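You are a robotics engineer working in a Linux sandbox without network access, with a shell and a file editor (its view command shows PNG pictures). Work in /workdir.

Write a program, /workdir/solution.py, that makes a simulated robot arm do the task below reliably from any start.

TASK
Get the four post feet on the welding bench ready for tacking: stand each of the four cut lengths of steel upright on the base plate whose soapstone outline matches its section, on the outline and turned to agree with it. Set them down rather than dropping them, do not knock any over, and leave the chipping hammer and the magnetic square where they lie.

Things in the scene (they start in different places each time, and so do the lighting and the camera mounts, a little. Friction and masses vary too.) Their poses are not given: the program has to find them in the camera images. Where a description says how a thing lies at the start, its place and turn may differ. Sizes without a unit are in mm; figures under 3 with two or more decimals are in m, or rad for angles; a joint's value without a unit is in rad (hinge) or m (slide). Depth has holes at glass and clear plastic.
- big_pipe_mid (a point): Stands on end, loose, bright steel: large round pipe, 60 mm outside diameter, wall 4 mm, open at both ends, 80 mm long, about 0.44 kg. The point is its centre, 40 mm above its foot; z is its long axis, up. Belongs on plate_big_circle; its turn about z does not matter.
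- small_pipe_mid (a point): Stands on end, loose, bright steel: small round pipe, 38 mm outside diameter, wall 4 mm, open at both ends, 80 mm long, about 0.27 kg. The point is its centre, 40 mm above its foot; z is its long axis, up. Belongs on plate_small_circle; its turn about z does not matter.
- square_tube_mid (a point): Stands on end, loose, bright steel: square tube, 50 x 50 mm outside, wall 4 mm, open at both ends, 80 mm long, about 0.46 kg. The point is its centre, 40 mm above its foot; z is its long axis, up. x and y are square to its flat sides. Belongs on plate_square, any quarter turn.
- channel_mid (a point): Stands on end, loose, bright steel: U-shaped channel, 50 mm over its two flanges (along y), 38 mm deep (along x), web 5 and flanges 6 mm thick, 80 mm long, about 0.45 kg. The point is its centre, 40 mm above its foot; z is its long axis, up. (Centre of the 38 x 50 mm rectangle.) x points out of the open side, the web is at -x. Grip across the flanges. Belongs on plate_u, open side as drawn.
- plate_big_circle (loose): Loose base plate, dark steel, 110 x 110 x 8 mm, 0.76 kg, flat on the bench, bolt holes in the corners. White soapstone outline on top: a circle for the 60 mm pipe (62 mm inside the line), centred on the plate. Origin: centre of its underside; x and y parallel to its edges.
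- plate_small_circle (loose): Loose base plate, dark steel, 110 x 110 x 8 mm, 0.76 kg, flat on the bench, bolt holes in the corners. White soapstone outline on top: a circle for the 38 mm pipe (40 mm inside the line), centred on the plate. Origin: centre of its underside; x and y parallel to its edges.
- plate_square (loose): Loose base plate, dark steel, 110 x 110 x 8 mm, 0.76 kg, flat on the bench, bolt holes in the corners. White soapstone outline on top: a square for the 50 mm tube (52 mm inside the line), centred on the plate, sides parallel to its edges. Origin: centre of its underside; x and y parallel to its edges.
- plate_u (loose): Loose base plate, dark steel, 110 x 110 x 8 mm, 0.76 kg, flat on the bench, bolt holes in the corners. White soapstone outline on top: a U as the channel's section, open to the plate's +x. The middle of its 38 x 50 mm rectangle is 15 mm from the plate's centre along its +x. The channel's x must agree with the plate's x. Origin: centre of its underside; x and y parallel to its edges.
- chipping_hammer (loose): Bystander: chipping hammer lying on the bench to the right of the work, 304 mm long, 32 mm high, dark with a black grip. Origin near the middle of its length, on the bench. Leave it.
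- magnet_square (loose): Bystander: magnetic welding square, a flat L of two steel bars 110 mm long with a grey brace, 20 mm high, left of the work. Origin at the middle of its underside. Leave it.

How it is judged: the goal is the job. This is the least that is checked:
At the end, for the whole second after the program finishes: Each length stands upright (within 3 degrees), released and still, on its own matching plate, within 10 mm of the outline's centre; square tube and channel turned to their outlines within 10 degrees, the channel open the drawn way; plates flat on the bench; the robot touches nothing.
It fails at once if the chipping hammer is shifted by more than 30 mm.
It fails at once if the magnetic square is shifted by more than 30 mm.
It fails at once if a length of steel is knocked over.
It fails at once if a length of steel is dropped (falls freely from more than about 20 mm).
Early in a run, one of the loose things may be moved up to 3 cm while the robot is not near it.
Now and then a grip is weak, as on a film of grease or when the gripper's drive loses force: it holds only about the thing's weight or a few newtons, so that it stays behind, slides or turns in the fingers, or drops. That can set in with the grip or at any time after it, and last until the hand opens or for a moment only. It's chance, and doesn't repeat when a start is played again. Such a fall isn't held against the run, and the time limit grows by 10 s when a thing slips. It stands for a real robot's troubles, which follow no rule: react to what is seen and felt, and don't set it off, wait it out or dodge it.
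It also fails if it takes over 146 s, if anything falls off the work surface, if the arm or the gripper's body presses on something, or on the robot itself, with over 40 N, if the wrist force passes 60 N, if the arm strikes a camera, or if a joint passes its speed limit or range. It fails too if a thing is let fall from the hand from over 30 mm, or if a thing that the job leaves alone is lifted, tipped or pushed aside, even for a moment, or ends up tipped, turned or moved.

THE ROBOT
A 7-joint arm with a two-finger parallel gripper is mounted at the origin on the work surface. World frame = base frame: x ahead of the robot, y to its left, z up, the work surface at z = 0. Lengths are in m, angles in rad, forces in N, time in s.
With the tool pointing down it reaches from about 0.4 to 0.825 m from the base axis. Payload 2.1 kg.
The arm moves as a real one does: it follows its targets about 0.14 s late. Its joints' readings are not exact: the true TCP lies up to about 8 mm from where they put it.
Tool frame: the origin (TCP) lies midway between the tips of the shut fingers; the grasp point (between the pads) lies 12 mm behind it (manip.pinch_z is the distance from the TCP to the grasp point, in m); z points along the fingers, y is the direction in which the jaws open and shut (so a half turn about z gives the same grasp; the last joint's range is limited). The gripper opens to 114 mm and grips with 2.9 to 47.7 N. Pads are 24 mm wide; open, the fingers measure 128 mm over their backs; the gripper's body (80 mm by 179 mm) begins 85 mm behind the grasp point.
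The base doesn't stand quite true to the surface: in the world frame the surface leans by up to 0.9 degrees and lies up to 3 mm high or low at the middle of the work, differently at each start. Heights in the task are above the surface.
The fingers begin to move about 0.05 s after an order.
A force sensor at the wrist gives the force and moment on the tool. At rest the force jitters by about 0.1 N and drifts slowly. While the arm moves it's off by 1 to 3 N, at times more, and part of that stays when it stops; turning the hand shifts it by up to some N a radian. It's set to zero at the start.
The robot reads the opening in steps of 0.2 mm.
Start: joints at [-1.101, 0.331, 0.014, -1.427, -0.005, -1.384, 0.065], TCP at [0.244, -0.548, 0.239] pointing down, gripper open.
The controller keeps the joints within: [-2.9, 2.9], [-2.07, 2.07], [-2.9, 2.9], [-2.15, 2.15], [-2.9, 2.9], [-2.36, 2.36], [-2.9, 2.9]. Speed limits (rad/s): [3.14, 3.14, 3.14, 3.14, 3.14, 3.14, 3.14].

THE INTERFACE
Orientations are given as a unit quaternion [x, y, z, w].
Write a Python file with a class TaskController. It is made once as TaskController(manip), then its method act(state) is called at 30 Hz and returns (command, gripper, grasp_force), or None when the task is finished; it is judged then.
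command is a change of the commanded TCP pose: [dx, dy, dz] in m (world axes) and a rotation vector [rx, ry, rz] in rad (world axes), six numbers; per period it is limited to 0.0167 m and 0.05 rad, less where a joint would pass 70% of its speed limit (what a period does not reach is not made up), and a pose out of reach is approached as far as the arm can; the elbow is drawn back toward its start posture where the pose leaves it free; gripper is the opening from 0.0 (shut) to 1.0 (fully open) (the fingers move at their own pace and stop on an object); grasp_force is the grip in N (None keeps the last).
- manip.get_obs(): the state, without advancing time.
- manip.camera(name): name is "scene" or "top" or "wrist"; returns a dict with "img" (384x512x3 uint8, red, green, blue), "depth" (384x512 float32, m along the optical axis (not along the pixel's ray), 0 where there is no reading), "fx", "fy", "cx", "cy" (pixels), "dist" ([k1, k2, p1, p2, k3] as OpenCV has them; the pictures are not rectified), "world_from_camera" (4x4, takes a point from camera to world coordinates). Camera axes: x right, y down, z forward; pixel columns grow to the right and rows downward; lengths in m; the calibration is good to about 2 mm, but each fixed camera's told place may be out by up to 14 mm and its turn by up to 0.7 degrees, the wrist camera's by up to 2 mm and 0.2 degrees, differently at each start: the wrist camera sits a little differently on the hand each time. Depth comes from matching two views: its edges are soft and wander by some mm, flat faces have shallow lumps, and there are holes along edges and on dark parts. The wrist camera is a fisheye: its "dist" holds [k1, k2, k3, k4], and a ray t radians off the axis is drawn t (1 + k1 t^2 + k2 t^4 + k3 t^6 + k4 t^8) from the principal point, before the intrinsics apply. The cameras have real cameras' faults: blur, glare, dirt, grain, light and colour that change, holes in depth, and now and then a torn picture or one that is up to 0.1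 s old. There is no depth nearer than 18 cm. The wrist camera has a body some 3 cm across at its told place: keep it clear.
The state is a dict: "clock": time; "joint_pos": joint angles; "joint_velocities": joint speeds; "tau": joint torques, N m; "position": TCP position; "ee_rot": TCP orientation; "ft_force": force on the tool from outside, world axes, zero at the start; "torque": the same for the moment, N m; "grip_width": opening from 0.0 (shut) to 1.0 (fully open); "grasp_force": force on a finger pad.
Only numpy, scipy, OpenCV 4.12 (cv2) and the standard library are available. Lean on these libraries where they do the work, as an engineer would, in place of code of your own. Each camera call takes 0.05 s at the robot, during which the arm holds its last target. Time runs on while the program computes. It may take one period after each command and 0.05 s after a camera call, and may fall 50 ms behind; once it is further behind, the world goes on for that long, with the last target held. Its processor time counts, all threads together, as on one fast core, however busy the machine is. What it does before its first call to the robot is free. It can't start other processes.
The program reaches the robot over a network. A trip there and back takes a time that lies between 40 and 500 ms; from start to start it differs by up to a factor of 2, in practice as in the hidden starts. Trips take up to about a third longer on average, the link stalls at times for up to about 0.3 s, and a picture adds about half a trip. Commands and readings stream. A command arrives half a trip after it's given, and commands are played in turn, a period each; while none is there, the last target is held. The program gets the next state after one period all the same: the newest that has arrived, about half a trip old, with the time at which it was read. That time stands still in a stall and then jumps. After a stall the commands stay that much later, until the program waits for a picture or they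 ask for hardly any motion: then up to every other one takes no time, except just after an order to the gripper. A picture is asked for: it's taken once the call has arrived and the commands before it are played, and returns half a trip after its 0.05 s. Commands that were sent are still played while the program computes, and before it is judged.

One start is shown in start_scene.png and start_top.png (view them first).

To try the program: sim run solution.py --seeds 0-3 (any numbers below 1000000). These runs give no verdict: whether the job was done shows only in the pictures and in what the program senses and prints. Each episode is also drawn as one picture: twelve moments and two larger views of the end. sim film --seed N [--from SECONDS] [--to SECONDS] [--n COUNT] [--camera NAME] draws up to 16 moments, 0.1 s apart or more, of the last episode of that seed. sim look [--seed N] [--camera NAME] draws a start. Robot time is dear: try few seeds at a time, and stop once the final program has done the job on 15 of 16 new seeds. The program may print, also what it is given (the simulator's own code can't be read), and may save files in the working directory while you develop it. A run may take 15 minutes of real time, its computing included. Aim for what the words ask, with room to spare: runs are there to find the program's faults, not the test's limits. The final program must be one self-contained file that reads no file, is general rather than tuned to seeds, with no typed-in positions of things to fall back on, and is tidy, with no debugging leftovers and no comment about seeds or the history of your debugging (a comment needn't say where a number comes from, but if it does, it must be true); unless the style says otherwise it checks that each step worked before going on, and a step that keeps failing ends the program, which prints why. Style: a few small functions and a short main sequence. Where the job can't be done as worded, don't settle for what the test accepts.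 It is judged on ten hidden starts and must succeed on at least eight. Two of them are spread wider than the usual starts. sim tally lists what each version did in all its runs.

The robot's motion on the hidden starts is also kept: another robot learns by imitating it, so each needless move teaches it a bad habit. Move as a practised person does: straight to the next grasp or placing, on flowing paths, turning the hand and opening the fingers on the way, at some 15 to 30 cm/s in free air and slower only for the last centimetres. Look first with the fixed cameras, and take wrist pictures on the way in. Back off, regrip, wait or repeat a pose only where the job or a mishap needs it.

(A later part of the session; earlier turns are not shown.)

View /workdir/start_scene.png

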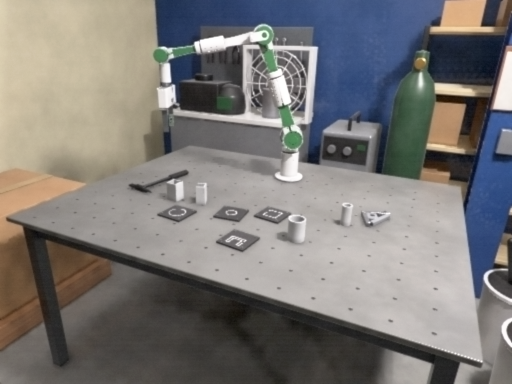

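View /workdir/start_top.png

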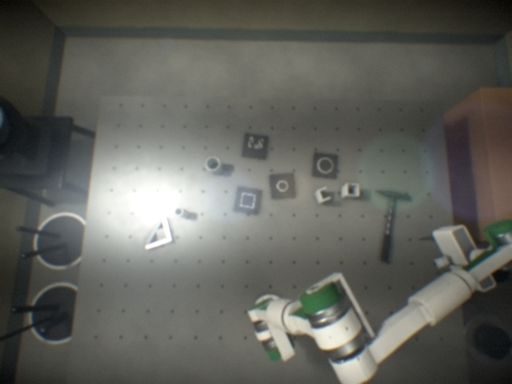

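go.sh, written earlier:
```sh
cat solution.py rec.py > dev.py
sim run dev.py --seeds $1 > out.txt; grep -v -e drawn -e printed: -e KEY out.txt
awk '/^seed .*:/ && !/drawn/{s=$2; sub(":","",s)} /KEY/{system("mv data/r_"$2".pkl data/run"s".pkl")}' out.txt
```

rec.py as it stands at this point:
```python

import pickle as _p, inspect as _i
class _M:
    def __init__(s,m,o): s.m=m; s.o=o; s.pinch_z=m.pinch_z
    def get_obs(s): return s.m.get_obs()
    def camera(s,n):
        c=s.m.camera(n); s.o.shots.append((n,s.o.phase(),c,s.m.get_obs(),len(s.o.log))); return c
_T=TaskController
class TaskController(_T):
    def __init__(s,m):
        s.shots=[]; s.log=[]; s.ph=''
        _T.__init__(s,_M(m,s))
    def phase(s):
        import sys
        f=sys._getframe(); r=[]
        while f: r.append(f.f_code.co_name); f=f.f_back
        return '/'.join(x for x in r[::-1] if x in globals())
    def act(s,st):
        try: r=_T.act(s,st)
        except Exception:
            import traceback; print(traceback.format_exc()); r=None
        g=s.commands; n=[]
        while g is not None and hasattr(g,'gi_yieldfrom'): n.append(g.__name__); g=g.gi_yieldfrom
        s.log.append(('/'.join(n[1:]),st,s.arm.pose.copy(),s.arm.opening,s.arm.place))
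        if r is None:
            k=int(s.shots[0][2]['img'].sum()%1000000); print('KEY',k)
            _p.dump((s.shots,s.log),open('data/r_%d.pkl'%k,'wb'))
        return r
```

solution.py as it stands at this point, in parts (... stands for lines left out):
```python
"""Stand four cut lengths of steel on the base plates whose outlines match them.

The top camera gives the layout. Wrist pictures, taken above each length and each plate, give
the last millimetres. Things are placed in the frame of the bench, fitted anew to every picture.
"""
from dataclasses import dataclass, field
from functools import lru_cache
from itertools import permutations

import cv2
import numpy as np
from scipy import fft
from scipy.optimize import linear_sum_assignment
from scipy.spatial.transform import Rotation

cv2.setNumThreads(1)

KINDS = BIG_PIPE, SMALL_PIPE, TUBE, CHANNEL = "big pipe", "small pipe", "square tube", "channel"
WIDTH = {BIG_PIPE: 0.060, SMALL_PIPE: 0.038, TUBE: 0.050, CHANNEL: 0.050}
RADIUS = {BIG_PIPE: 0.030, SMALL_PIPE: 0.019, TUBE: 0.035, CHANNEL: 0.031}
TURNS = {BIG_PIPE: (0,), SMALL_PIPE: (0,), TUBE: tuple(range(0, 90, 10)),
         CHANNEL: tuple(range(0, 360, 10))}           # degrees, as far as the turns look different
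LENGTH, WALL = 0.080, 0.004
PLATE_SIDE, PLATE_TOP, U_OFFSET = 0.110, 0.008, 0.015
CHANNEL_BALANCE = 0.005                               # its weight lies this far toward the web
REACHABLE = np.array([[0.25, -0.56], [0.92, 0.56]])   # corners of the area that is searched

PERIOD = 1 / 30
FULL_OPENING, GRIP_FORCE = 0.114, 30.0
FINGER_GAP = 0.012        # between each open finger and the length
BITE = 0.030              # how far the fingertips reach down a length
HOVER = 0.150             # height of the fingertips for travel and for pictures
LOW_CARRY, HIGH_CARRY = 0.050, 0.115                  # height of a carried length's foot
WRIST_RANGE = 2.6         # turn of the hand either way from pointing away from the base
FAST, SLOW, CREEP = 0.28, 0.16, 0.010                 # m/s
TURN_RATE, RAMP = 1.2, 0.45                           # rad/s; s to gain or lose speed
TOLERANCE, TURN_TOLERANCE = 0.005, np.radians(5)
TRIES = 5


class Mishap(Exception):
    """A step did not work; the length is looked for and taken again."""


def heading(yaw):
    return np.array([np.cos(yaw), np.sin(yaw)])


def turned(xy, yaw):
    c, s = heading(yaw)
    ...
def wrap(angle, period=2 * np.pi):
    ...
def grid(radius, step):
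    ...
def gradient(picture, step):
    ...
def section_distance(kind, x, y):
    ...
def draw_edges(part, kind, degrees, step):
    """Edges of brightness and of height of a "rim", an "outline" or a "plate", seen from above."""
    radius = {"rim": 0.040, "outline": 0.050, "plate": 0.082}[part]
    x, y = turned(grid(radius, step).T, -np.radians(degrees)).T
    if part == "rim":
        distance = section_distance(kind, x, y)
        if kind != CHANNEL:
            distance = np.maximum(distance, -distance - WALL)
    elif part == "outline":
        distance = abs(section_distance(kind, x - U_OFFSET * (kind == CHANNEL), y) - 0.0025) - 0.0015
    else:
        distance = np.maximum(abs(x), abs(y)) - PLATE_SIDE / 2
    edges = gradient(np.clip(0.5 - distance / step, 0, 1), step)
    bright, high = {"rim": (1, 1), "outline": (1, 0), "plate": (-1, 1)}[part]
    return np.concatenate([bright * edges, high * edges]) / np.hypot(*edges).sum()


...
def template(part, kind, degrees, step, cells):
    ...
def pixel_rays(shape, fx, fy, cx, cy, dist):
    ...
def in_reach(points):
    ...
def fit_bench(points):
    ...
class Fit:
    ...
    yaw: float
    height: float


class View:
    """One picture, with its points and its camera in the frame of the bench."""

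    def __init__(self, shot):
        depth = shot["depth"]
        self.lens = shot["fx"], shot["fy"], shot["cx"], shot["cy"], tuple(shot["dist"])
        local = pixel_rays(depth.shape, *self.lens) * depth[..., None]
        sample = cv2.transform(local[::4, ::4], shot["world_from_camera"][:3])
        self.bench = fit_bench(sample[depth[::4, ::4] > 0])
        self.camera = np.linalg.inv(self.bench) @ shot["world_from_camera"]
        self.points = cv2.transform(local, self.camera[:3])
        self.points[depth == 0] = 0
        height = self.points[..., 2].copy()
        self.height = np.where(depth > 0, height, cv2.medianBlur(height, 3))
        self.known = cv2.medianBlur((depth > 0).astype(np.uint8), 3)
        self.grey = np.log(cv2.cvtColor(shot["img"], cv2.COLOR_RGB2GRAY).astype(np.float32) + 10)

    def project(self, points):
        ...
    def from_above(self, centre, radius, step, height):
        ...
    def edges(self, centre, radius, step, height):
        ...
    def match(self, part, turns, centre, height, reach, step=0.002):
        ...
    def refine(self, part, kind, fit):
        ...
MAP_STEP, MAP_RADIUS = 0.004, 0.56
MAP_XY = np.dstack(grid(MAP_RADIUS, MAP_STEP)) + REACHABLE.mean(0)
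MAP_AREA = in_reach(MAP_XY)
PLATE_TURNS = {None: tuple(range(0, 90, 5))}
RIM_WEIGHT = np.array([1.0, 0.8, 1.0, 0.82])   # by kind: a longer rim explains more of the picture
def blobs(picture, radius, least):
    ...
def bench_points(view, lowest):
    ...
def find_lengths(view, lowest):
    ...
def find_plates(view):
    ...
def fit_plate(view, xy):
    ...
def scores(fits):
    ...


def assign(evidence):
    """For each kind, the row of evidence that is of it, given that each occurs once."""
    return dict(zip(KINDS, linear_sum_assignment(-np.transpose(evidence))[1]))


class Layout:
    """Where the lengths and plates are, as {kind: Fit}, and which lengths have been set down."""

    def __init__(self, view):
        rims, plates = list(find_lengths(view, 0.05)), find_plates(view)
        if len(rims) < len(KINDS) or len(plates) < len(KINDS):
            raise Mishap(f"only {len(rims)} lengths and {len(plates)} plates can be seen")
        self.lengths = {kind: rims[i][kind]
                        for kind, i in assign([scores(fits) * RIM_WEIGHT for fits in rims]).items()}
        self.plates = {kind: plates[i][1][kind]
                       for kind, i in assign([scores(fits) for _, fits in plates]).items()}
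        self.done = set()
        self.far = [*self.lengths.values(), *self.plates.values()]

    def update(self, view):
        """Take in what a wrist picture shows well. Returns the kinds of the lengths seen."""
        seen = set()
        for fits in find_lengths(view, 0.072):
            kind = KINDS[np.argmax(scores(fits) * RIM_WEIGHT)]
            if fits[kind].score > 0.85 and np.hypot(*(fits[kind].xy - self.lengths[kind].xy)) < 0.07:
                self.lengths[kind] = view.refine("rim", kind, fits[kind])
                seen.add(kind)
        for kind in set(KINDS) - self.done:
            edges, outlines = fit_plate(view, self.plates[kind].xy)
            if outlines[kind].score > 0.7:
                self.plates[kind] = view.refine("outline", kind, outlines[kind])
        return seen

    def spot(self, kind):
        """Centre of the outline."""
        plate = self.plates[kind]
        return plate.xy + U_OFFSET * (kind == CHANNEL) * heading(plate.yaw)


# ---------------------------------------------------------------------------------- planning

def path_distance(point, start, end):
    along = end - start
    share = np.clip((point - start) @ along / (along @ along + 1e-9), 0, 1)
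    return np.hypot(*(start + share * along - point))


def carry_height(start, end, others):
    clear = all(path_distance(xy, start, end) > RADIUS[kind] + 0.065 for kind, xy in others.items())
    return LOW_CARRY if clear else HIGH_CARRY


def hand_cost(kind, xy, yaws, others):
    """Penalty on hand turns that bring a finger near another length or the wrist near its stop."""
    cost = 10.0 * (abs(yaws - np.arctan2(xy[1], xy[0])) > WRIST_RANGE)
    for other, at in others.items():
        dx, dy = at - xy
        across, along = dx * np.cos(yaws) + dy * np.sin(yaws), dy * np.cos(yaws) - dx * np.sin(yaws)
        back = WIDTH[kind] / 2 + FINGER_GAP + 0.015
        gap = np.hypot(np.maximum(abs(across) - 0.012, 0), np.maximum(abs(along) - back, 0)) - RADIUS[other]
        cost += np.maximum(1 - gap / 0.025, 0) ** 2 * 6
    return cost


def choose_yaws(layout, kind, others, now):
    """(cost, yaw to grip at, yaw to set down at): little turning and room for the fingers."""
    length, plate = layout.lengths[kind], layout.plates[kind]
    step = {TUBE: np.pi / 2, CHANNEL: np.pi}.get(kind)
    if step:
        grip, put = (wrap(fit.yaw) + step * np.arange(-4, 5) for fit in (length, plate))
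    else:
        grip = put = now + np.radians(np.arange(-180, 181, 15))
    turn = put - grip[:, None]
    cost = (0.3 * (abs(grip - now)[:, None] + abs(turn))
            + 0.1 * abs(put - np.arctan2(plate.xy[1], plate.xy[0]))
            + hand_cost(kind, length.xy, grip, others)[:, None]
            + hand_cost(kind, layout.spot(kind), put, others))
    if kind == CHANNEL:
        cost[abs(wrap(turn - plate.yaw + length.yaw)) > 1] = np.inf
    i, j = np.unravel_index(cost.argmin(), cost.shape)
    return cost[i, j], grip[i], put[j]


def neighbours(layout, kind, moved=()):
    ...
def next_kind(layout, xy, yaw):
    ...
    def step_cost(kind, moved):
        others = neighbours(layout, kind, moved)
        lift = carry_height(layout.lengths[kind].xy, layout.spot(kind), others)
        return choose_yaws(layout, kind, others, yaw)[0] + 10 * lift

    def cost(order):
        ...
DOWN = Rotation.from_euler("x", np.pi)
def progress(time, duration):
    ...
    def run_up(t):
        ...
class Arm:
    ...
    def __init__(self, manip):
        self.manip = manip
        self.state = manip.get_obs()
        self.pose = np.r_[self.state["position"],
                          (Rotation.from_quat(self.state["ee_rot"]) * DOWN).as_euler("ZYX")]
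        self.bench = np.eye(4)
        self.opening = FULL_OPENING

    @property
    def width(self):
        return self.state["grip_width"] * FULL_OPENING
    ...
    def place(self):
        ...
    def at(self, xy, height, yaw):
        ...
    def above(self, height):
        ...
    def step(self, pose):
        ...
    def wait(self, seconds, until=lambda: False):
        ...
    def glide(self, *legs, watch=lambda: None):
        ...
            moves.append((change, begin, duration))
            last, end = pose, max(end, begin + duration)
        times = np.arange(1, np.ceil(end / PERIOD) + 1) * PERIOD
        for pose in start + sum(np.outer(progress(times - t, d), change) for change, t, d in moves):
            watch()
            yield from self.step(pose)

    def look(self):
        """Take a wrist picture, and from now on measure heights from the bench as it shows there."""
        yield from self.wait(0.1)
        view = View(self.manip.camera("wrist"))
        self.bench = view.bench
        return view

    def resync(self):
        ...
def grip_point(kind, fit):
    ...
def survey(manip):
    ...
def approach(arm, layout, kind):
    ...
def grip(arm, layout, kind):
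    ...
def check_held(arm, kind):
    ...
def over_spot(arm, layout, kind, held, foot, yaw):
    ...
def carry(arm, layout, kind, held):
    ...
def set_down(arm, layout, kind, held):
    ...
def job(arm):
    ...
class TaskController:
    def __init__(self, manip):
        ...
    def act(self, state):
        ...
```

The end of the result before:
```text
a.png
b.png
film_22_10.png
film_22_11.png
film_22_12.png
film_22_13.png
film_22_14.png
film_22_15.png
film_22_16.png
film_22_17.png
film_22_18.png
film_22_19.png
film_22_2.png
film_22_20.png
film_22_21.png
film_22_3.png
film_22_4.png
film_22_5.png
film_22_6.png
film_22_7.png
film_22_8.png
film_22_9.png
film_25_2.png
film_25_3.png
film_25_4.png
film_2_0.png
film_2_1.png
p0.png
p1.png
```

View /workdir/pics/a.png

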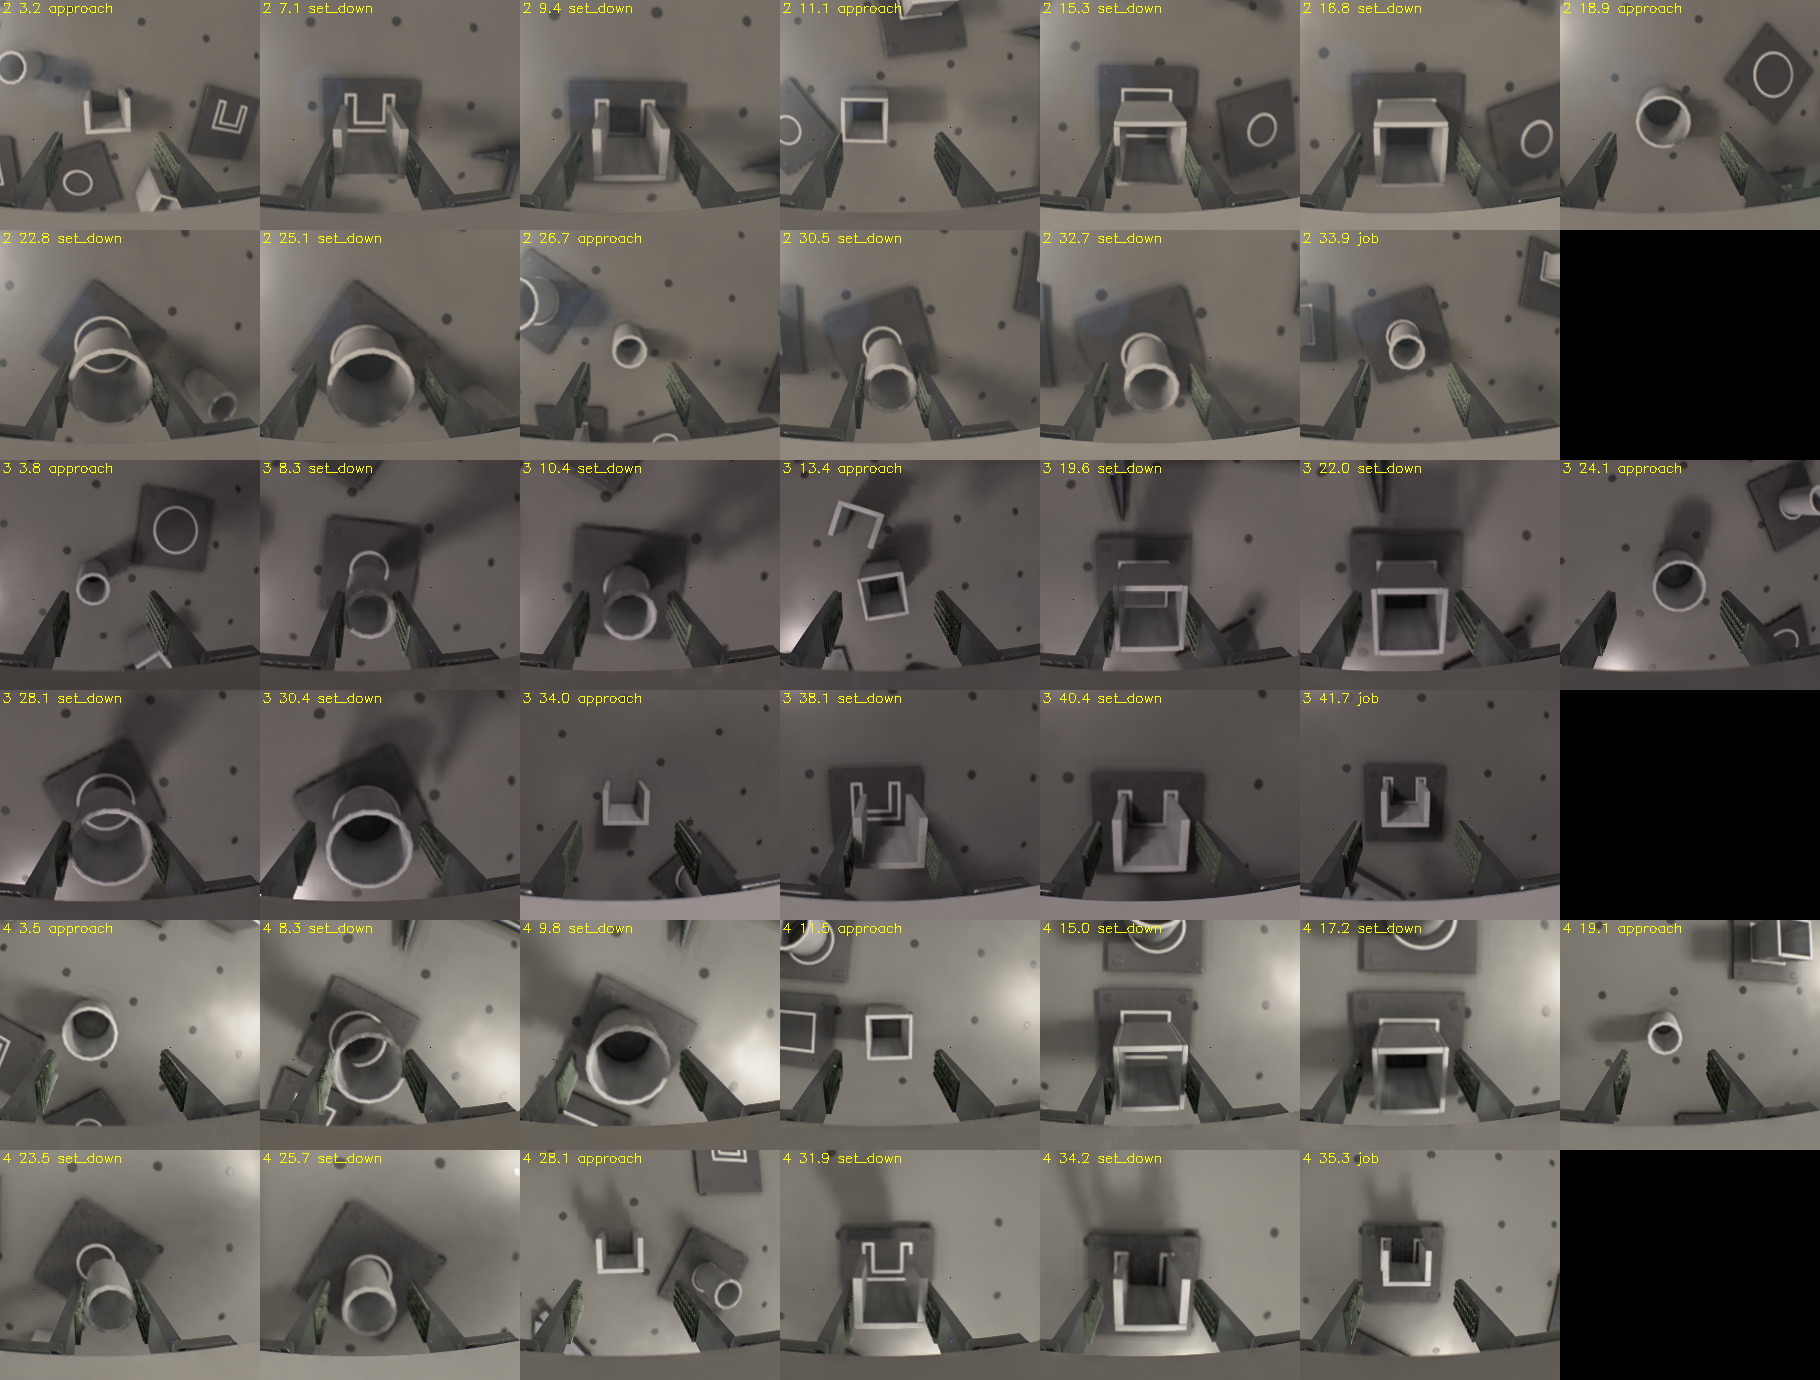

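```bash
cd /workdir; cat > t3.py <<'E'
from solution import *
import pickle,sys
np.set_printoptions(precision=2,suppress=True,linewidth=190)
for s in sys.argv[1:]:
    shots,log=pickle.load(open(f'data/run{s}.pkl','rb'))
    for n,ph,c,st,i in shots:
        if 'set_down' not in ph: continue
        v=View(c); tcp=(st['position']-v.bench[:3,3])@v.bench[:3,:3]; yaw=log[i-1][2][3]
        hs=np.arange(0,.04,.003)
        F=[v.match('rim',TURNS,tcp[:2],tcp[2]+h,.012,.001) for h in hs]
        S=np.array([scores(f)*RIM_WEIGHT for f in F]); a,b=np.unravel_index(S.argmax(),S.shape); k=KINDS[b]; f=v.refine('rim',k,F[a][k])
        e,o=fit_plate(v,tcp[:2]); e=v.refine('plate',None,e); oo=v.refine('outline',k,o[k])
        sp=oo.xy+U_OFFSET*(k==CHANNEL)*heading(oo.yaw)
        print(s,f"{st['clock']:.1f} {k:11s} tcp {tcp[2]*1e3:.1f} bite {hs[a]*1e3:.0f} sc {f.score:.2f}",turned(f.xy-tcp[:2],-yaw)*1e3,f"{np.degrees(f.yaw-yaw):.0f} | {e.score:.2f}",scores(o),turned(e.xy-oo.xy,-yaw)*1e3,'err',turned(f.xy-sp,-yaw)*1e3, (S[:,b]*100).astype(int))
    # contact heights
    for j in range(1,len(log)):
        if log[j][0].startswith('set_down/wait') and not log[j-1][0].startswith('set_down/wait'):
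            print('   ',' '.join(f"{(l[1]['position'][2]-l[2][2]+l[4][2])*1e3:.1f}:{l[1]['ft_force'][2]:.1f}" for l in log[j-14:j+16:2]))
E
OMP_NUM_THREADS=1 python3 t3.py 2 3 4
```

```text
2 7.1 channel     tcp 100.5 bite 27 sc 0.57 [1. 0.] 0 | 0.93 [0.13 0.1  0.18 0.73] [ 1. -1.] err [-1.99  4.52] [37 37 38 40 41 40 38 39 43 46 45 38 30 30]
2 9.4 channel     tcp 54.0 bite 33 sc 0.90 [4. 1.] -2 | 1.13 [0.2  0.06 0.21 0.39] [ 1. -1.] err [-0.99 -2.48] [41 50 49 45 44 45 51 56 60 67 72 73 70 63]
2 15.3 channel     tcp 98.1 bite 21 sc 0.77 [5.51 1.89] 180 | 0.94 [0.13 0.24 0.56 0.27] [ 0.12 10.2 ] err [ 2.49 -3.26] [52 50 50 51 54 56 59 60 57 50 43 41 41 42]
2 16.8 square tube tcp 60.7 bite 27 sc 0.82 [1.16 0.81] 0 | 0.90 [0.18 0.01 0.29 0.26] [ 0.64 -2.14] err [ 2.78 -1.51] [46 47 46 44 43 48 52 64 78 82 80 73 53 31]
2 22.8 big pipe    tcp 100.6 bite 27 sc 0.48 [-1.68 -3.77] -10 | 1.05 [0.69 0.11 0.15 0.16] [ 0.81 -1.16] err [-2.49 -2.61] [41 38 37 35 35 35 36 37 44 47 43 40 38 35]
2 25.1 big pipe    tcp 53.7 bite 39 sc 0.53 [1.33 1.8 ] -10 | 0.91 [0.29 0.06 0.07 0.11] [ 0.98 -0.17] err [ 2.95 -0.52] [39 36 35 34 35 37 35 34 40 48 50 48 47 53]
2 30.5 small pipe  tcp 99.5 bite 18 sc 0.48 [-4.63 -3.25] -10 | 0.92 [0.08 0.48 0.11 0.13] [ 1.8  -1.33] err [-3.82 -4.41] [32 31 32 32 33 35 38 38 37 32 29 29 30 30]
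2 32.7 small pipe  tcp 54.9 bite 30 sc 0.73 [1.16 0.81] -10 | 0.89 [0.   0.42 0.07 0.12] [ 0.81 -1.16] err [-0.52 -2.95] [28 28 29 31 32 33 40 50 56 58 58 57 52 47]
    61.8:-3.8 61.1:-3.7 60.4:-3.7 59.7:-3.8 58.9:-4.0 58.3:-4.1 58.0:-2.6 57.9:0.5 57.9:3.1 57.9:5.8 57.9:8.0 56.5:0.2 54.9:-0.3 54.1:-0.0 54.0:0.1
    96.6:-4.2 94.3:-3.6 91.1:-2.6 86.6:-3.4 80.5:-3.3 73.3:-5.1 68.8:-4.7 65.1:3.8 64.9:9.5 64.8:13.6 64.8:15.8 63.1:-0.0 62.3:-0.3 61.8:0.1 60.7:0.0
    61.6:-4.2 61.0:-4.1 60.4:-4.7 59.6:-4.7 58.9:-4.6 58.2:-4.6 58.0:-1.6 58.0:-0.2 57.9:2.5 57.9:4.5 57.9:7.4 57.0:0.4 55.1:-0.5 54.2:-0.8 53.8:-0.1
    62.5:-2.7 61.8:-2.2 61.1:-2.7 60.5:-2.2 59.7:-2.2 59.1:-2.3 58.4:-1.5 58.4:3.2 58.3:6.9 58.3:10.5 58.3:13.3 56.6:-1.1 55.7:0.4 55.0:0.8 54.9:-0.0
3 8.3 small pipe  tcp 98.4 bite 24 sc 0.72 [-0.5   1.32] 66 | 0.96 [0.03 0.54 0.15 0.14] [ 2.74 -1.23] err [-5.57  4.68] [27 29 28 31 39 46 51 55 57 55 50 43 33 28]
3 10.4 small pipe  tcp 56.1 bite 30 sc 0.87 [3.05 1.92] 66 | 0.85 [0.08 0.25 0.05 0.13] [ 3.15 -0.31] err [5.79 0.7 ] [25 26 25 26 28 38 51 60 67 68 69 65 56 47]
3 19.6 square tube tcp 94.8 bite 30 sc 0.83 [-1.33  1.8 ] 180 | 0.84 [0.14 0.06 0.48 0.24] [ 1.16 -0.81] err [ 9.38 -1.39] [33 37 42 44 42 38 42 50 65 80 82 80 67 47]
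3 22.0 square tube tcp 53.1 bite 33 sc 0.95 [-1.33  1.8 ] 180 | 0.78 [0.09 0.04 0.21 0.23] [ 1.85 -4.75] err [ 0.87 -4.92] [47 46 46 46 45 40 44 45 56 78 90 95 95 84]
3 28.1 big pipe    tcp 98.9 bite 27 sc 0.81 [-2.49  2.61] 100 | 0.86 [0.77 0.3  0.17 0.13] [1.97 0.35] err [-6.43  1.91] [36 31 30 29 32 38 36 60 74 81 74 58 35 27]
3 30.4 big pipe    tcp 54.3 bite 30 sc 0.92 [-1.5   2.78] 100 | 0.77 [0.3  0.12 0.11 0.15] [ 2.14 -0.64] err [0.81 1.16] [38 35 34 32 33 33 32 38 68 87 92 89 72 43]
3 38.1 channel     tcp 102.1 bite 27 sc 0.64 [1. 3.] 0 | 0.85 [0.12 0.1  0.41 0.77] [ 0. -1.] err [ -2.99 -10.52] [48 45 44 43 48 51 46 48 50 52 50 42 34 32]
3 40.4 channel     tcp 53.0 bite 36 sc 0.95 [5.07 1.82] 0 | 1.26 [0.15 0.05 0.2  0.39] [-0.03 -1.  ] err [0.06 1.48] [41 41 43 45 46 47 51 55 59 65 71 73 75 70]
    67.7:-2.7 64.7:-3.7 62.6:-2.8 61.8:-3.0 61.2:-3.0 60.6:-2.6 59.9:-2.5 59.8:1.0 59.8:4.1 59.7:8.8 59.7:11.3 58.6:0.3 57.4:-0.3 56.5:-0.6 56.4:-0.2
    62.1:-5.5 61.3:-5.5 60.5:-4.9 59.8:-5.1 59.1:-5.5 58.4:-5.6 58.1:-2.6 58.0:-0.8 58.0:1.8 57.9:5.6 57.9:10.7 57.3:1.8 55.1:0.3 54.4:-0.2 54.2:0.3
    62.0:-4.4 61.5:-4.8 60.8:-4.2 60.2:-3.9 59.4:-3.9 58.8:-4.5 58.1:-4.3 57.8:-0.5 57.7:3.3 57.7:7.1 57.6:10.7 57.6:13.2 55.6:0.1 55.1:-0.0 54.8:-0.1
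    61.4:-3.7 60.9:-3.9 60.4:-4.0 59.7:-3.9 58.9:-4.0 58.3:-1.2 58.3:-1.5 58.2:0.6 58.2:2.8 58.1:5.0 57.9:6.6 56.6:-0.0 54.2:-0.4 53.5:0.2 53.3:-0.2
4 8.3 big pipe    tcp 99.2 bite 3 sc 1.05 [-3.55 -0.6 ] 66 | 0.93 [0.69 0.17 0.14 0.11] [1.73 1.42] err [ 1.3  -9.34] [ 89 104 103  95  78  60  52  47  44  40  36  34  33  28]
4 9.8 big pipe    tcp 61.6 bite 24 sc 0.87 [6.6  2.53] 66 | 0.90 [0.16 0.15 0.27 0.1 ] [-2.64 -1.01] err [5.79 0.7 ] [40 36 37 35 34 54 74 86 87 77 60 31 32 34]
4 15.0 square tube tcp 101.2 bite 27 sc 0.65 [-2.   -0.07] 92 | 0.99 [0.22 0.15 0.58 0.38] [0. 0.] err [-1.96 -1.07] [41 40 37 34 39 41 44 55 60 65 62 52 38 30]
4 17.2 square tube tcp 54.8 bite 30 sc 0.84 [-2.03  0.93] 90 | 0.85 [0.2  0.16 0.36 0.24] [-0.03  1.  ] err [-2.07  1.93] [40 39 43 45 43 39 44 48 62 74 82 80 72 58]
4 23.5 small pipe  tcp 99.0 bite 18 sc 0.49 [-6.03  0.79] 92 | 1.10 [0.11 0.58 0.08 0.11] [0.96 1.03] err [ -8.65 -10.31] [28 27 26 29 33 36 39 38 36 33 31 30 31 31]
4 25.7 small pipe  tcp 54.2 bite 30 sc 0.90 [-2.07  1.93] 92 | 1.07 [0.03 0.34 0.01 0.08] [0.96 1.03] err [-1.1   2.96] [32 32 32 32 34 34 47 59 67 70 72 69 63 52]
4 31.9 channel     tcp 99.9 bite 27 sc 0.90 [ 3.42 -4.72] 359 | 0.92 [0.08 0.11 0.25 0.73] [1.99 0.17] err [-2.22  3.13] [39 38 41 46 48 50 54 57 60 62 59 57 51 42]
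4 34.2 channel     tcp 54.0 bite 30 sc 0.95 [2.  0.1] -1 | 1.08 [0.1  0.15 0.2  0.35] [ 2.05 -0.89] err [ 1.3  -4.63] [45 45 44 42 44 49 53 57 61 67 71 70 69 62]
    98.7:-3.8 98.3:-3.6 97.1:-3.9 95.0:-2.9 89.4:-3.6 83.1:-4.4 81.3:20.1 80.9:30.3 80.8:32.4 80.7:34.8 80.6:23.0 68.1:-1.0 64.4:-0.3 63.1:0.8 62.6:0.6
    62.0:-5.5 61.6:-5.5 61.0:-5.0 60.3:-5.0 59.6:-5.4 58.8:-5.2 58.4:-3.8 58.3:-1.1 58.3:0.8 58.3:3.5 58.2:7.6 56.3:-0.1 55.3:0.3 54.8:0.4 54.7:0.3
    61.3:-2.3 60.9:-2.5 60.4:-2.2 59.8:-2.3 59.2:-1.8 58.5:-2.0 57.8:-2.3 57.7:2.1 57.6:5.3 57.6:7.9 57.5:11.1 55.8:-0.8 54.9:-0.2 54.4:0.1 54.6:-0.1
    61.6:-4.9 61.0:-5.2 60.3:-5.2 59.5:-5.3 58.8:-4.7 58.1:-4.8 58.0:-2.3 58.0:-1.3 58.0:1.0 57.9:3.0 57.9:6.9 55.9:0.0 54.6:-0.0 54.0:-0.1 54.0:-0.2
```

```bash
cd /workdir; python3 - <<'E'
s=open('solution.py').read()
a=s.index('class Layout:'); b=s.index('    def spot(self')
s=s[:a]+'''class Layout:
    """Where the lengths and plates are, as {kind: Fit}, and which lengths have been set down."""

    def __init__(self, view):
        rims, plates = list(find_lengths(view, 0.05)), find_plates(view)
        if len(rims) < len(KINDS) or len(plates) < len(KINDS):
            raise Mishap(f"only {len(rims)} lengths and {len(plates)} plates can be seen")
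        self.lengths = {kind: rims[i][kind]
                        for kind, i in assign([scores(fits) * RIM_WEIGHT for fits in rims])}
        self.plates = {kind: plates[i][1][kind]
                       for kind, i in assign([scores(fits) for _, fits in plates])}
        self.done = set()
        self.aligned = False

    def update(self, view):
        """Take in all that a wrist picture shows well. Returns the kinds of the lengths seen."""
        before = self.fits()
        seen = self.see_lengths(view)
        for kind in KINDS:
            if kind not in self.done:
                self.see_plate(view, kind, 0.7)
        shifts = [new.xy - old.xy for old, new in zip(before, self.fits()) if new is not old]
        if not self.aligned and len(shifts) >= 3:     # the top camera's error is common to all things
            for old, new in zip(before, self.fits()):
                if new is old:
                    old.xy = old.xy + np.median(shifts, axis=0)
        self.aligned |= bool(shifts)
        return seen

    def fits(self):
        return [*self.lengths.values(), *self.plates.values()]

    def see_lengths(self, view):
        rims, seen = list(find_lengths(view, 0.072)), set()
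        evidence = [scores(fits) * RIM_WEIGHT for fits in rims]
        moves = [[min(distance(fits[k].xy, self.lengths[k].xy), 0.1) for k in KINDS] for fits in rims]
        for kind, i in assign(np.reshape(evidence, (-1, 4)) - 3 * np.reshape(moves, (-1, 4))):
            fit = rims[i][kind]
            if fit.score > 0.75 and evidence[i][KINDS.index(kind)] > 0.92 * evidence[i].max():
                if distance(fit.xy, self.lengths[kind].xy) > 0.018:
                    self.done.discard(kind)
                self.lengths[kind] = view.refine("rim", kind, fit)
                seen.add(kind)
        return seen

    def see_plate(self, view, kind, least):
        """Measure a plate by its outline if that scores `least`. Returns the fit of its edges."""
        edges, outlines = fit_plate(view, self.plates[kind].xy)
        drawn = KINDS[scores(outlines).argmax()]
        if outlines[drawn].score > max(least, outlines[kind].score + 0.2):    # two plates were mixed up
            self.plates[kind], kind = self.plates[drawn], drawn
        if outlines[kind].score > least:
            self.plates[kind] = view.refine("outline", kind, outlines[kind])
        return edges

    def see_plate_below(self, view, kind, least):
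        """Measure a plate that a length partly hides: by its edges if the outline won't do."""
        plate = self.plates[kind]
        edges = self.see_plate(view, kind, least)
        if self.plates[kind] is plate and edges.score > 0.45 and distance(edges.xy, plate.xy) > 0.004:
            edges = view.refine("plate", None, edges)
            plate.xy, plate.yaw = edges.xy, plate.yaw + wrap(edges.yaw - plate.yaw, np.pi / 2)
        return self.plates[kind] is not plate or edges.score > 0.45

'''+s[b:]
s=s.replace('''    """For each kind, the row of evidence that is of it, given that each occurs once."""
    return dict(zip(KINDS, linear_sum_assignment(-np.transpose(evidence))[1]))''','''    """Pairs (kind, row of evidence) that agree best, given that each kind occurs once."""
    return [(KINDS[k], row) for row, k in zip(*linear_sum_assignment(evidence, maximize=True))]''')
s=s.replace('''def wrap(''','''def distance(a, b):
    return float(np.linalg.norm(a - b))


def wrap(''')
s=s.replace('''        distance = section_distance(kind, x, y)
        if kind != CHANNEL:
            distance = np.maximum(distance, -distance - WALL)''','''        outside = section_distance(kind, x, y)
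        if kind != CHANNEL:
            outside = np.maximum(outside, -outside - WALL)''').replace("        distance = abs(sec","        outside = abs(sec").replace("        distance = np.maximum(abs(x)","        outside = np.maximum(abs(x)").replace("0.5 - distance / step","0.5 - outside / step")
a=s.index('def path_distance'); b=s.index('def hand_cost')
s=s[:a]+'''def carry_height(kind, start, end, others):
    """Low, unless the straight way passes close to another length."""
    path = np.linspace(start, end, 50)
    for other, xy in others.items():
        gaps = np.linalg.norm(path - xy, axis=1) - RADIUS[kind] - RADIUS[other]
        if gaps.min() < max(0.008, min(0.03, gaps[0] - 0.002, gaps[-1] - 0.002)):
            return HIGH_CARRY
    return LOW_CARRY


'''+s[b:]
s=s.replace("lift = carry_height(layout","lift = carry_height(kind, layout")
s=s.replace("def choose_yaws(layout, kind, others, now):","def choose_yaws(layout, kind, others, now, gripped=False):")
s=s.replace("    turn = put - grip[:, None]\n","    if gripped:\n        grip = np.array([now])\n    turn = put - grip[:, None]\n")
a=s.index('    def look(self)')
s=s[:a]+'''    def look(self, settle=0.2):
        """Take a wrist picture, and from now on measure heights from the bench as it shows there."""
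        yield from self.wait(settle)
        view = View(self.manip.camera("wrist"))
        self.bench = view.bench
        self.state = self.manip.get_obs()
        return view

    def resync(self):
        """At rest in free air, the readings tell where the commands have really brought the hand."""
        error = self.state["position"] - self.pose[:3]
        self.pose = self.pose + np.r_[error * (1 if np.linalg.norm(error) > 0.003 else 0.5), 0, 0, 0]


# ---------------------------------------------------------------------------------- the job

def survey(manip):
    for _ in range(TRIES - 1):
        try:
            return Layout(View(manip.camera("top")))
        except Mishap as mishap:
            print(f"looking again: {mishap}")
    return Layout(View(manip.camera("top")))


def grip_place(arm, layout, kind):
    """Where and at what yaw to grip a length: over its weight, across its flats."""
    length = layout.lengths[kind]
    _, yaw, _ = choose_yaws(layout, kind, neighbours(layout, kind), arm.pose[3])
    return length.xy - CHANNEL_BALANCE * (kind == CHANNEL) * heading(length.yaw), yaw


def approach(arm, layout, kind):
    """Go above a length, setting the fingers on the way, and measure it."""
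    xy, yaw = grip_place(arm, layout, kind)
    rise = [(arm.above(HOVER), FAST, 0)] if arm.place[2] < HOVER - 0.02 else []
    for command in arm.glide(*rise, (arm.at(xy, HOVER, yaw), FAST, 0.4)):
        if arm.place[2] > HOVER - 0.03:
            arm.opening = WIDTH[kind] + 2 * FINGER_GAP
        yield command
    for height in (HOVER + 0.04, HOVER + 0.12, None):
        seen = layout.update((yield from arm.look()))
        arm.resync()
        if kind in seen:
            return
        if height:                                    # step back for a wider view
            yield from arm.glide((arm.at(xy - (height - HOVER) * heading(yaw), height, yaw), FAST, 0))
    raise Mishap(f"the {kind} is not to be seen standing")


def in_hand(view, kind, expected, heights):
    """The best fit of a rim at one of `heights` above the fingertips, in the hand's own frame."""
    xy = view.hand[:2] + turned(expected.xy, view.hand_yaw)
    middle = round(np.degrees(expected.yaw + view.hand_yaw))
    turns = {kind: (middle,) if kind in (TUBE, CHANNEL) else (0,)}
    fit = max((view.match("rim", turns, xy, view.hand[2] + h, 0.010, 0.001)[kind] for h in heights),
              key=lambda fit: fit.score)
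    fit = view.refine("rim", kind, fit)
    return Fit(fit.score, turned(fit.xy - view.hand[:2], -view.hand_yaw), fit.yaw - view.hand_yaw,
               fit.height - view.hand[2])


def grip(arm, layout, kind):
    """Come down around a length and close on it. Returns the Fit of its rim in the hand."""
    length = layout.lengths[kind]
    xy, yaw = grip_place(arm, layout, kind)
    yield from arm.glide((arm.at(xy, length.height + 0.025, yaw), SLOW, 0),
                         (arm.at(xy, length.height - BITE, yaw), SLOW, 0.35))
    yield from arm.wait(0.1)
    arm.opening = 0
    closed = yield from arm.wait(2.0, lambda: arm.state["grasp_force"] > 1 and arm.width < WIDTH[kind] + 0.003)
    if not closed or arm.width < WIDTH[kind] - 0.004:
        arm.opening = WIDTH[kind] + 2 * FINGER_GAP
        yield from arm.wait(0.3)
        raise Mishap(f"the fingers did not close properly on the {kind}")
    return Fit(0, turned(length.xy - xy, -yaw), length.yaw - yaw, BITE)


def check_held(arm, layout, kind):
    if arm.width < WIDTH[kind] - 0.006:
        layout.lengths[kind].xy = arm.state["position"][:2]
        raise Mishap(f"the {kind} slipped out of the fingers")


def over_spot(arm, layout, kind, held, foot, yaw):
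    """The pose, near this yaw, that has the held length over its outline with its foot at a height."""
    if kind in SYMMETRY:
        yaw += wrap(layout.plates[kind].yaw - held.yaw - yaw, SYMMETRY[kind])
    return arm.at(layout.spot(kind) - turned(held.xy, yaw), foot + LENGTH - held.height, yaw)


def carry(arm, layout, kind, held):
    """Take the length over its plate. Returns how it sits in the hand there."""
    others = neighbours(layout, kind)
    for _ in range(TRIES):
        layout.lengths[kind].yaw = held.yaw + arm.pose[3]
        _, _, yaw = choose_yaws(layout, kind, others, arm.pose[3], gripped=True)
        foot = carry_height(kind, arm.place[:2], layout.spot(kind), others)
        legs = [(arm.above(foot + LENGTH - BITE), SLOW if foot == LOW_CARRY else FAST, 0),
                (over_spot(arm, layout, kind, held, foot, yaw), FAST, 0.25)]
        if foot > LOW_CARRY:
            legs.append((over_spot(arm, layout, kind, held, LOW_CARRY, yaw), FAST, 0.3))
        yield from arm.glide(*legs, watch=lambda: check_held(arm, layout, kind))
        view = yield from arm.look()
        found = layout.see_plate_below(view, kind, 0.45)
        now = in_hand(view, kind, held, np.arange(0, BITE + 0.005, 0.002))
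        print(f"  {kind} in hand {now.score:.2f}", (now.xy - held.xy) * 1e3, round(now.height * 1e3), f"plate {layout.plates[kind].score:.2f}")#DBG
        arm.resync()
        check_held(arm, layout, kind)
        off = over_spot(arm, layout, kind, held, LOW_CARRY, arm.pose[3]) - arm.pose
        if found and np.linalg.norm(off[:2]) < 0.05 and abs(off[3]) < 0.4:
            slid = now.score > 0.45 and (now.height < held.height - 0.005 or distance(now.xy, held.xy) > 0.005)
            return now if slid else held
    raise SystemError(f"the plate of the {kind} cannot be found")


def set_down(arm, layout, kind, held):
    """Lower the length until the plate takes its weight."""
    hanging = arm.state["ft_force"][2]

    def support():
        check_held(arm, layout, kind)
        return arm.state["ft_force"][2] - hanging

    def landed():
        return support() > 0.8 * WEIGHT[kind]

    def pose(gap):
        return over_spot(arm, layout, kind, held, PLATE_TOP + gap, arm.pose[3])

    for command in arm.glide((pose(0.007), SLOW, 0), (pose(-0.001), 0.03, 0.25)):
        yield command
        if support() > WEIGHT[kind] + 4:
            return
    if (yield from arm.wait(0.6, landed)):
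        return
    for command in arm.glide((pose(held.height - BITE - 0.008), CREEP, 0)):
        yield command
        if landed():
            return
    if not (yield from arm.wait(0.6, landed)):
        raise SystemError(f"the {kind} does not come to rest on its plate")


def release(arm, layout, kind):
    """Let go, and see that the length stands on its outline."""
    arm.opening = WIDTH[kind] + 2 * FINGER_GAP
    view = yield from arm.look(settle=0.33)
    if not (yield from arm.wait(2.0, lambda: arm.width > WIDTH[kind] + FINGER_GAP)):
        raise SystemError("the fingers do not open")
    layout.see_plate_below(view, kind, np.inf)
    plate = layout.plates[kind]
    expected = Fit(0, layout.spot(kind), plate.yaw, PLATE_TOP + LENGTH)
    length = view.refine("rim", kind, view.match("rim", TURNS, expected.xy, expected.height, 0.02)[kind])
    layout.lengths[kind] = length if length.score > 0.45 else expected
    miss = distance(length.xy, expected.xy)
    twist = abs(wrap(length.yaw - plate.yaw, SYMMETRY[kind])) if kind in SYMMETRY else 0
    print(f"  {kind} placed {length.score:.2f} miss {miss*1e3:.1f} twist {np.degrees(twist):.0f} t {arm.state['clock']:.1f}")#DBG
    if length.score < 0.45 or miss > TOLERANCE or twist > TURN_TOLERANCE:
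        raise Mishap(f"the {kind} is not seen on its outline")
    layout.done.add(kind)


def move_length(arm, layout, kind):
    for _ in range(TRIES):
        try:
            yield from approach(arm, layout, kind)
            held = yield from grip(arm, layout, kind)
            held = yield from carry(arm, layout, kind, held)
            yield from set_down(arm, layout, kind, held)
            return (yield from release(arm, layout, kind))
        except Mishap as mishap:
            print(f"{arm.state['clock']:.1f} s: {mishap}")
    raise SystemError(f"the {kind} could not be placed in {TRIES} tries")


def job(arm):
    layout = survey(arm.manip)
    while len(layout.done) < len(KINDS):
        yield from move_length(arm, layout, next_kind(layout, arm.place[:2], arm.pose[3]))
    yield from arm.glide((arm.above(HOVER), FAST, 0))
    yield from arm.look()#DBG
    print("all four lengths stand on their outlines")


class TaskController:
    def __init__(self, manip):
        self.arm = Arm(manip)
        self.commands = job(self.arm)

    def act(self, state):
        self.arm.state = state
        try:
            return next(self.commands, None)
        except (Mishap, SystemError) as reason:
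            print(f"giving up: {reason}")
            return None
'''
s=s.replace("SystemError","Failure").replace('''def heading(''','''class Failure(Exception):
    """A step keeps failing; the program ends."""


def heading(''',1)
s=s.replace("BITE = 0.030 ","BITE = 0.040 ").replace("0.050, 0.115  ","0.055, 0.125  ").replace("0.114, 30.0","0.114, 20.0").replace("0.005, np.radians(5)","0.006, np.radians(6)")
s=s.replace("TURNS = {BIG","WEIGHT = {BIG_PIPE: 4.3, SMALL_PIPE: 2.6, TUBE: 4.5, CHANNEL: 4.4}\nSYMMETRY = {TUBE: np.pi / 2, CHANNEL: 2 * np.pi}\nTURNS = {BIG",1)
s=s.replace("        self.points = cv2.transform(local","        hand = self.camera @ np.linalg.inv(mount)\n        self.hand, self.hand_yaw = hand[:3, 3], np.arctan2(hand[1, 0], hand[0, 0])\n        self.points = cv2.transform(local")
s=s.replace("def __init__(self, shot):","def __init__(self, shot, mount=np.eye(4)):")
s=s.replace('View(self.manip.camera("wrist"))','View(self.manip.camera("wrist"), self.mount)')
s=s.replace('''        self.opening = FULL_OPENING
''','''        self.opening = FULL_OPENING
        hand = np.eye(4)
        hand[:3] = np.c_[Rotation.from_quat(self.state["ee_rot"]).as_matrix(), self.state["position"]]
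        self.mount = np.linalg.inv(hand) @ manip.camera("wrist")["world_from_camera"]
''')
s=s.replace("from dataclasses import dataclass, field","from dataclasses import dataclass")
open('solution.py','w').write(s)
E
sed -i "s/k=int(s.shots\[0\]/k=int(s.shots[1]/" rec.py
sh go.sh 5-10
```

```text
seed 5: ran (41.24 s, 0.28 s of it while the program computed)
  peaks (forces smoothed over 0.04 s; joint_speed as a share of its limit): {'wrist_N': 6.95, 'joint_speed': 0.37}
      big pipe in hand 0.86 [-2.74238284  1.21627972] 36 plate 0.74
      big pipe placed 0.87 miss 1.4 twist 0 t 10.8
      channel in hand 0.88 [-2.66201898  0.95585299] 36 plate 0.86
      channel placed 0.89 miss 2.2 twist 1 t 20.4
      small pipe in hand 0.81 [-4.85767982  1.18446053] 32 plate 0.58
      small pipe placed 0.89 miss 4.0 twist 0 t 29.6
      square tube in hand 0.68 [-2.78610658  1.49586435] 36 plate 0.62
      square tube placed 0.83 miss 1.4 twist 0 t 38.5
    all four lengths stand on their outlines
seed 6: ran (42.88 s, 0.24 s of it while the program computed)
  peaks (forces smoothed over 0.04 s; joint_speed as a share of its limit): {'wrist_N': 10.51, 'joint_speed': 0.44}
      small pipe in hand 0.77 [-4.05995985  0.71883657] 34 plate 0.58
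      small pipe placed 0.91 miss 3.6 twist 0 t 11.7
      big pipe in hand 0.75 [-2.23385964 -0.09935343] 36 plate 0.69
      big pipe placed 0.89 miss 1.0 twist 0 t 20.8
      channel in hand 0.72 [-1.54572562  1.61577607] 38 plate 0.82
      channel placed 0.89 miss 0.0 twist 0 t 30.8
      square tube in hand 0.77 [0.45473037 0.89062915] 40 plate 0.56
      square tube placed 0.93 miss 1.0 twist 1 t 40.0
    all four lengths stand on their outlines
seed 7: ran (38.72 s, 0.21 s of it while the program computed)
  peaks (forces smoothed over 0.04 s; joint_speed as a share of its limit): {'wrist_N': 6.0, 'joint_speed': 0.56}
      channel in hand 0.84 [0.74553634 2.10812133] 40 plate 0.76
      channel placed 0.92 miss 3.2 twist 0 t 10.2
      square tube in hand 0.88 [0.35113441 1.9689349 ] 40 plate 0.59
      square tube placed 0.91 miss 2.2 twist 1 t 18.7
      big pipe in hand 0.85 [-0.60675361  2.15217333] 38 plate 0.73
      big pipe placed 0.90 miss 1.0 twist 0 t 26.3
      small pipe in hand 0.65 [-2.75417406  1.55387426] 32 plate 0.55
      small pipe placed 0.87 miss 3.2 twist 0 t 36.0
    all four lengths stand on their outlines
seed 8: ran (38.92 s, 0.25 s of it while the program computed)
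  peaks (forces smoothed over 0.04 s; joint_speed as a share of its limit): {'wrist_N': 9.43, 'joint_speed': 0.21}
      square tube in hand 0.75 [-1.54445208  1.61699344] 38 plate 0.57
      square tube placed 0.90 miss 3.6 twist 1 t 9.4
      big pipe in hand 0.77 [-1.54206531  1.61926977] 36 plate 0.75
      big pipe placed 0.81 miss 2.2 twist 0 t 19.2
      channel in hand 0.90 [-2.56404935  1.19400625] 36 plate 0.73
      channel placed 0.91 miss 2.2 twist 2 t 27.0
      small pipe in hand 0.82 [-2.56508459  1.19178063] 34 plate 0.59
      small pipe placed 0.87 miss 2.0 twist 0 t 36.2
    all four lengths stand on their outlines
seed 9: ran (38.31 s, 0.2 s of it while the program computed)
  peaks (forces smoothed over 0.04 s; joint_speed as a share of its limit): {'wrist_N': 7.26, 'joint_speed': 0.29}
      channel in hand 0.78 [-6.82257267  1.56604665] 32 plate 0.73
      channel placed 0.86 miss 5.8 twist 1 t 10.0
      small pipe in hand 0.64 [-2.48347003  2.61388152] 36 plate 0.55
      small pipe placed 0.77 miss 1.4 twist 0 t 19.3
      big pipe in hand 0.56 [-1.72756157  1.41969399] 38 plate 0.76
      big pipe placed 0.72 miss 1.4 twist 0 t 27.7
      square tube in hand 0.65 [-1.48273115  1.67377069] 38 plate 0.60
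      square tube placed 0.80 miss 1.4 twist 0 t 35.4
    all four lengths stand on their outlines
seed 10: ran (42.13 s, 0.26 s of it while the program computed)
  peaks (forces smoothed over 0.04 s; joint_speed as a share of its limit): {'wrist_N': 7.11, 'joint_speed': 0.39}
      channel in hand 0.93 [-6.41289901  2.97904788] 38 plate 0.74
      channel placed 0.93 miss 3.6 twist 1 t 11.4
      big pipe in hand 0.83 [-2.01180929  2.43979986] 38 plate 0.73
      big pipe placed 0.83 miss 3.0 twist 0 t 21.1
      square tube in hand 0.74 [-0.41579677  1.95630086] 40 plate 0.57
      square tube placed 0.91 miss 3.0 twist 0 t 30.2
      small pipe in hand 0.87 [-3.55860589  2.31004851] 36 plate 0.59
      small pipe placed 0.91 miss 3.0 twist 0 t 39.4
    all four lengths stand on their outlines
6 run
```

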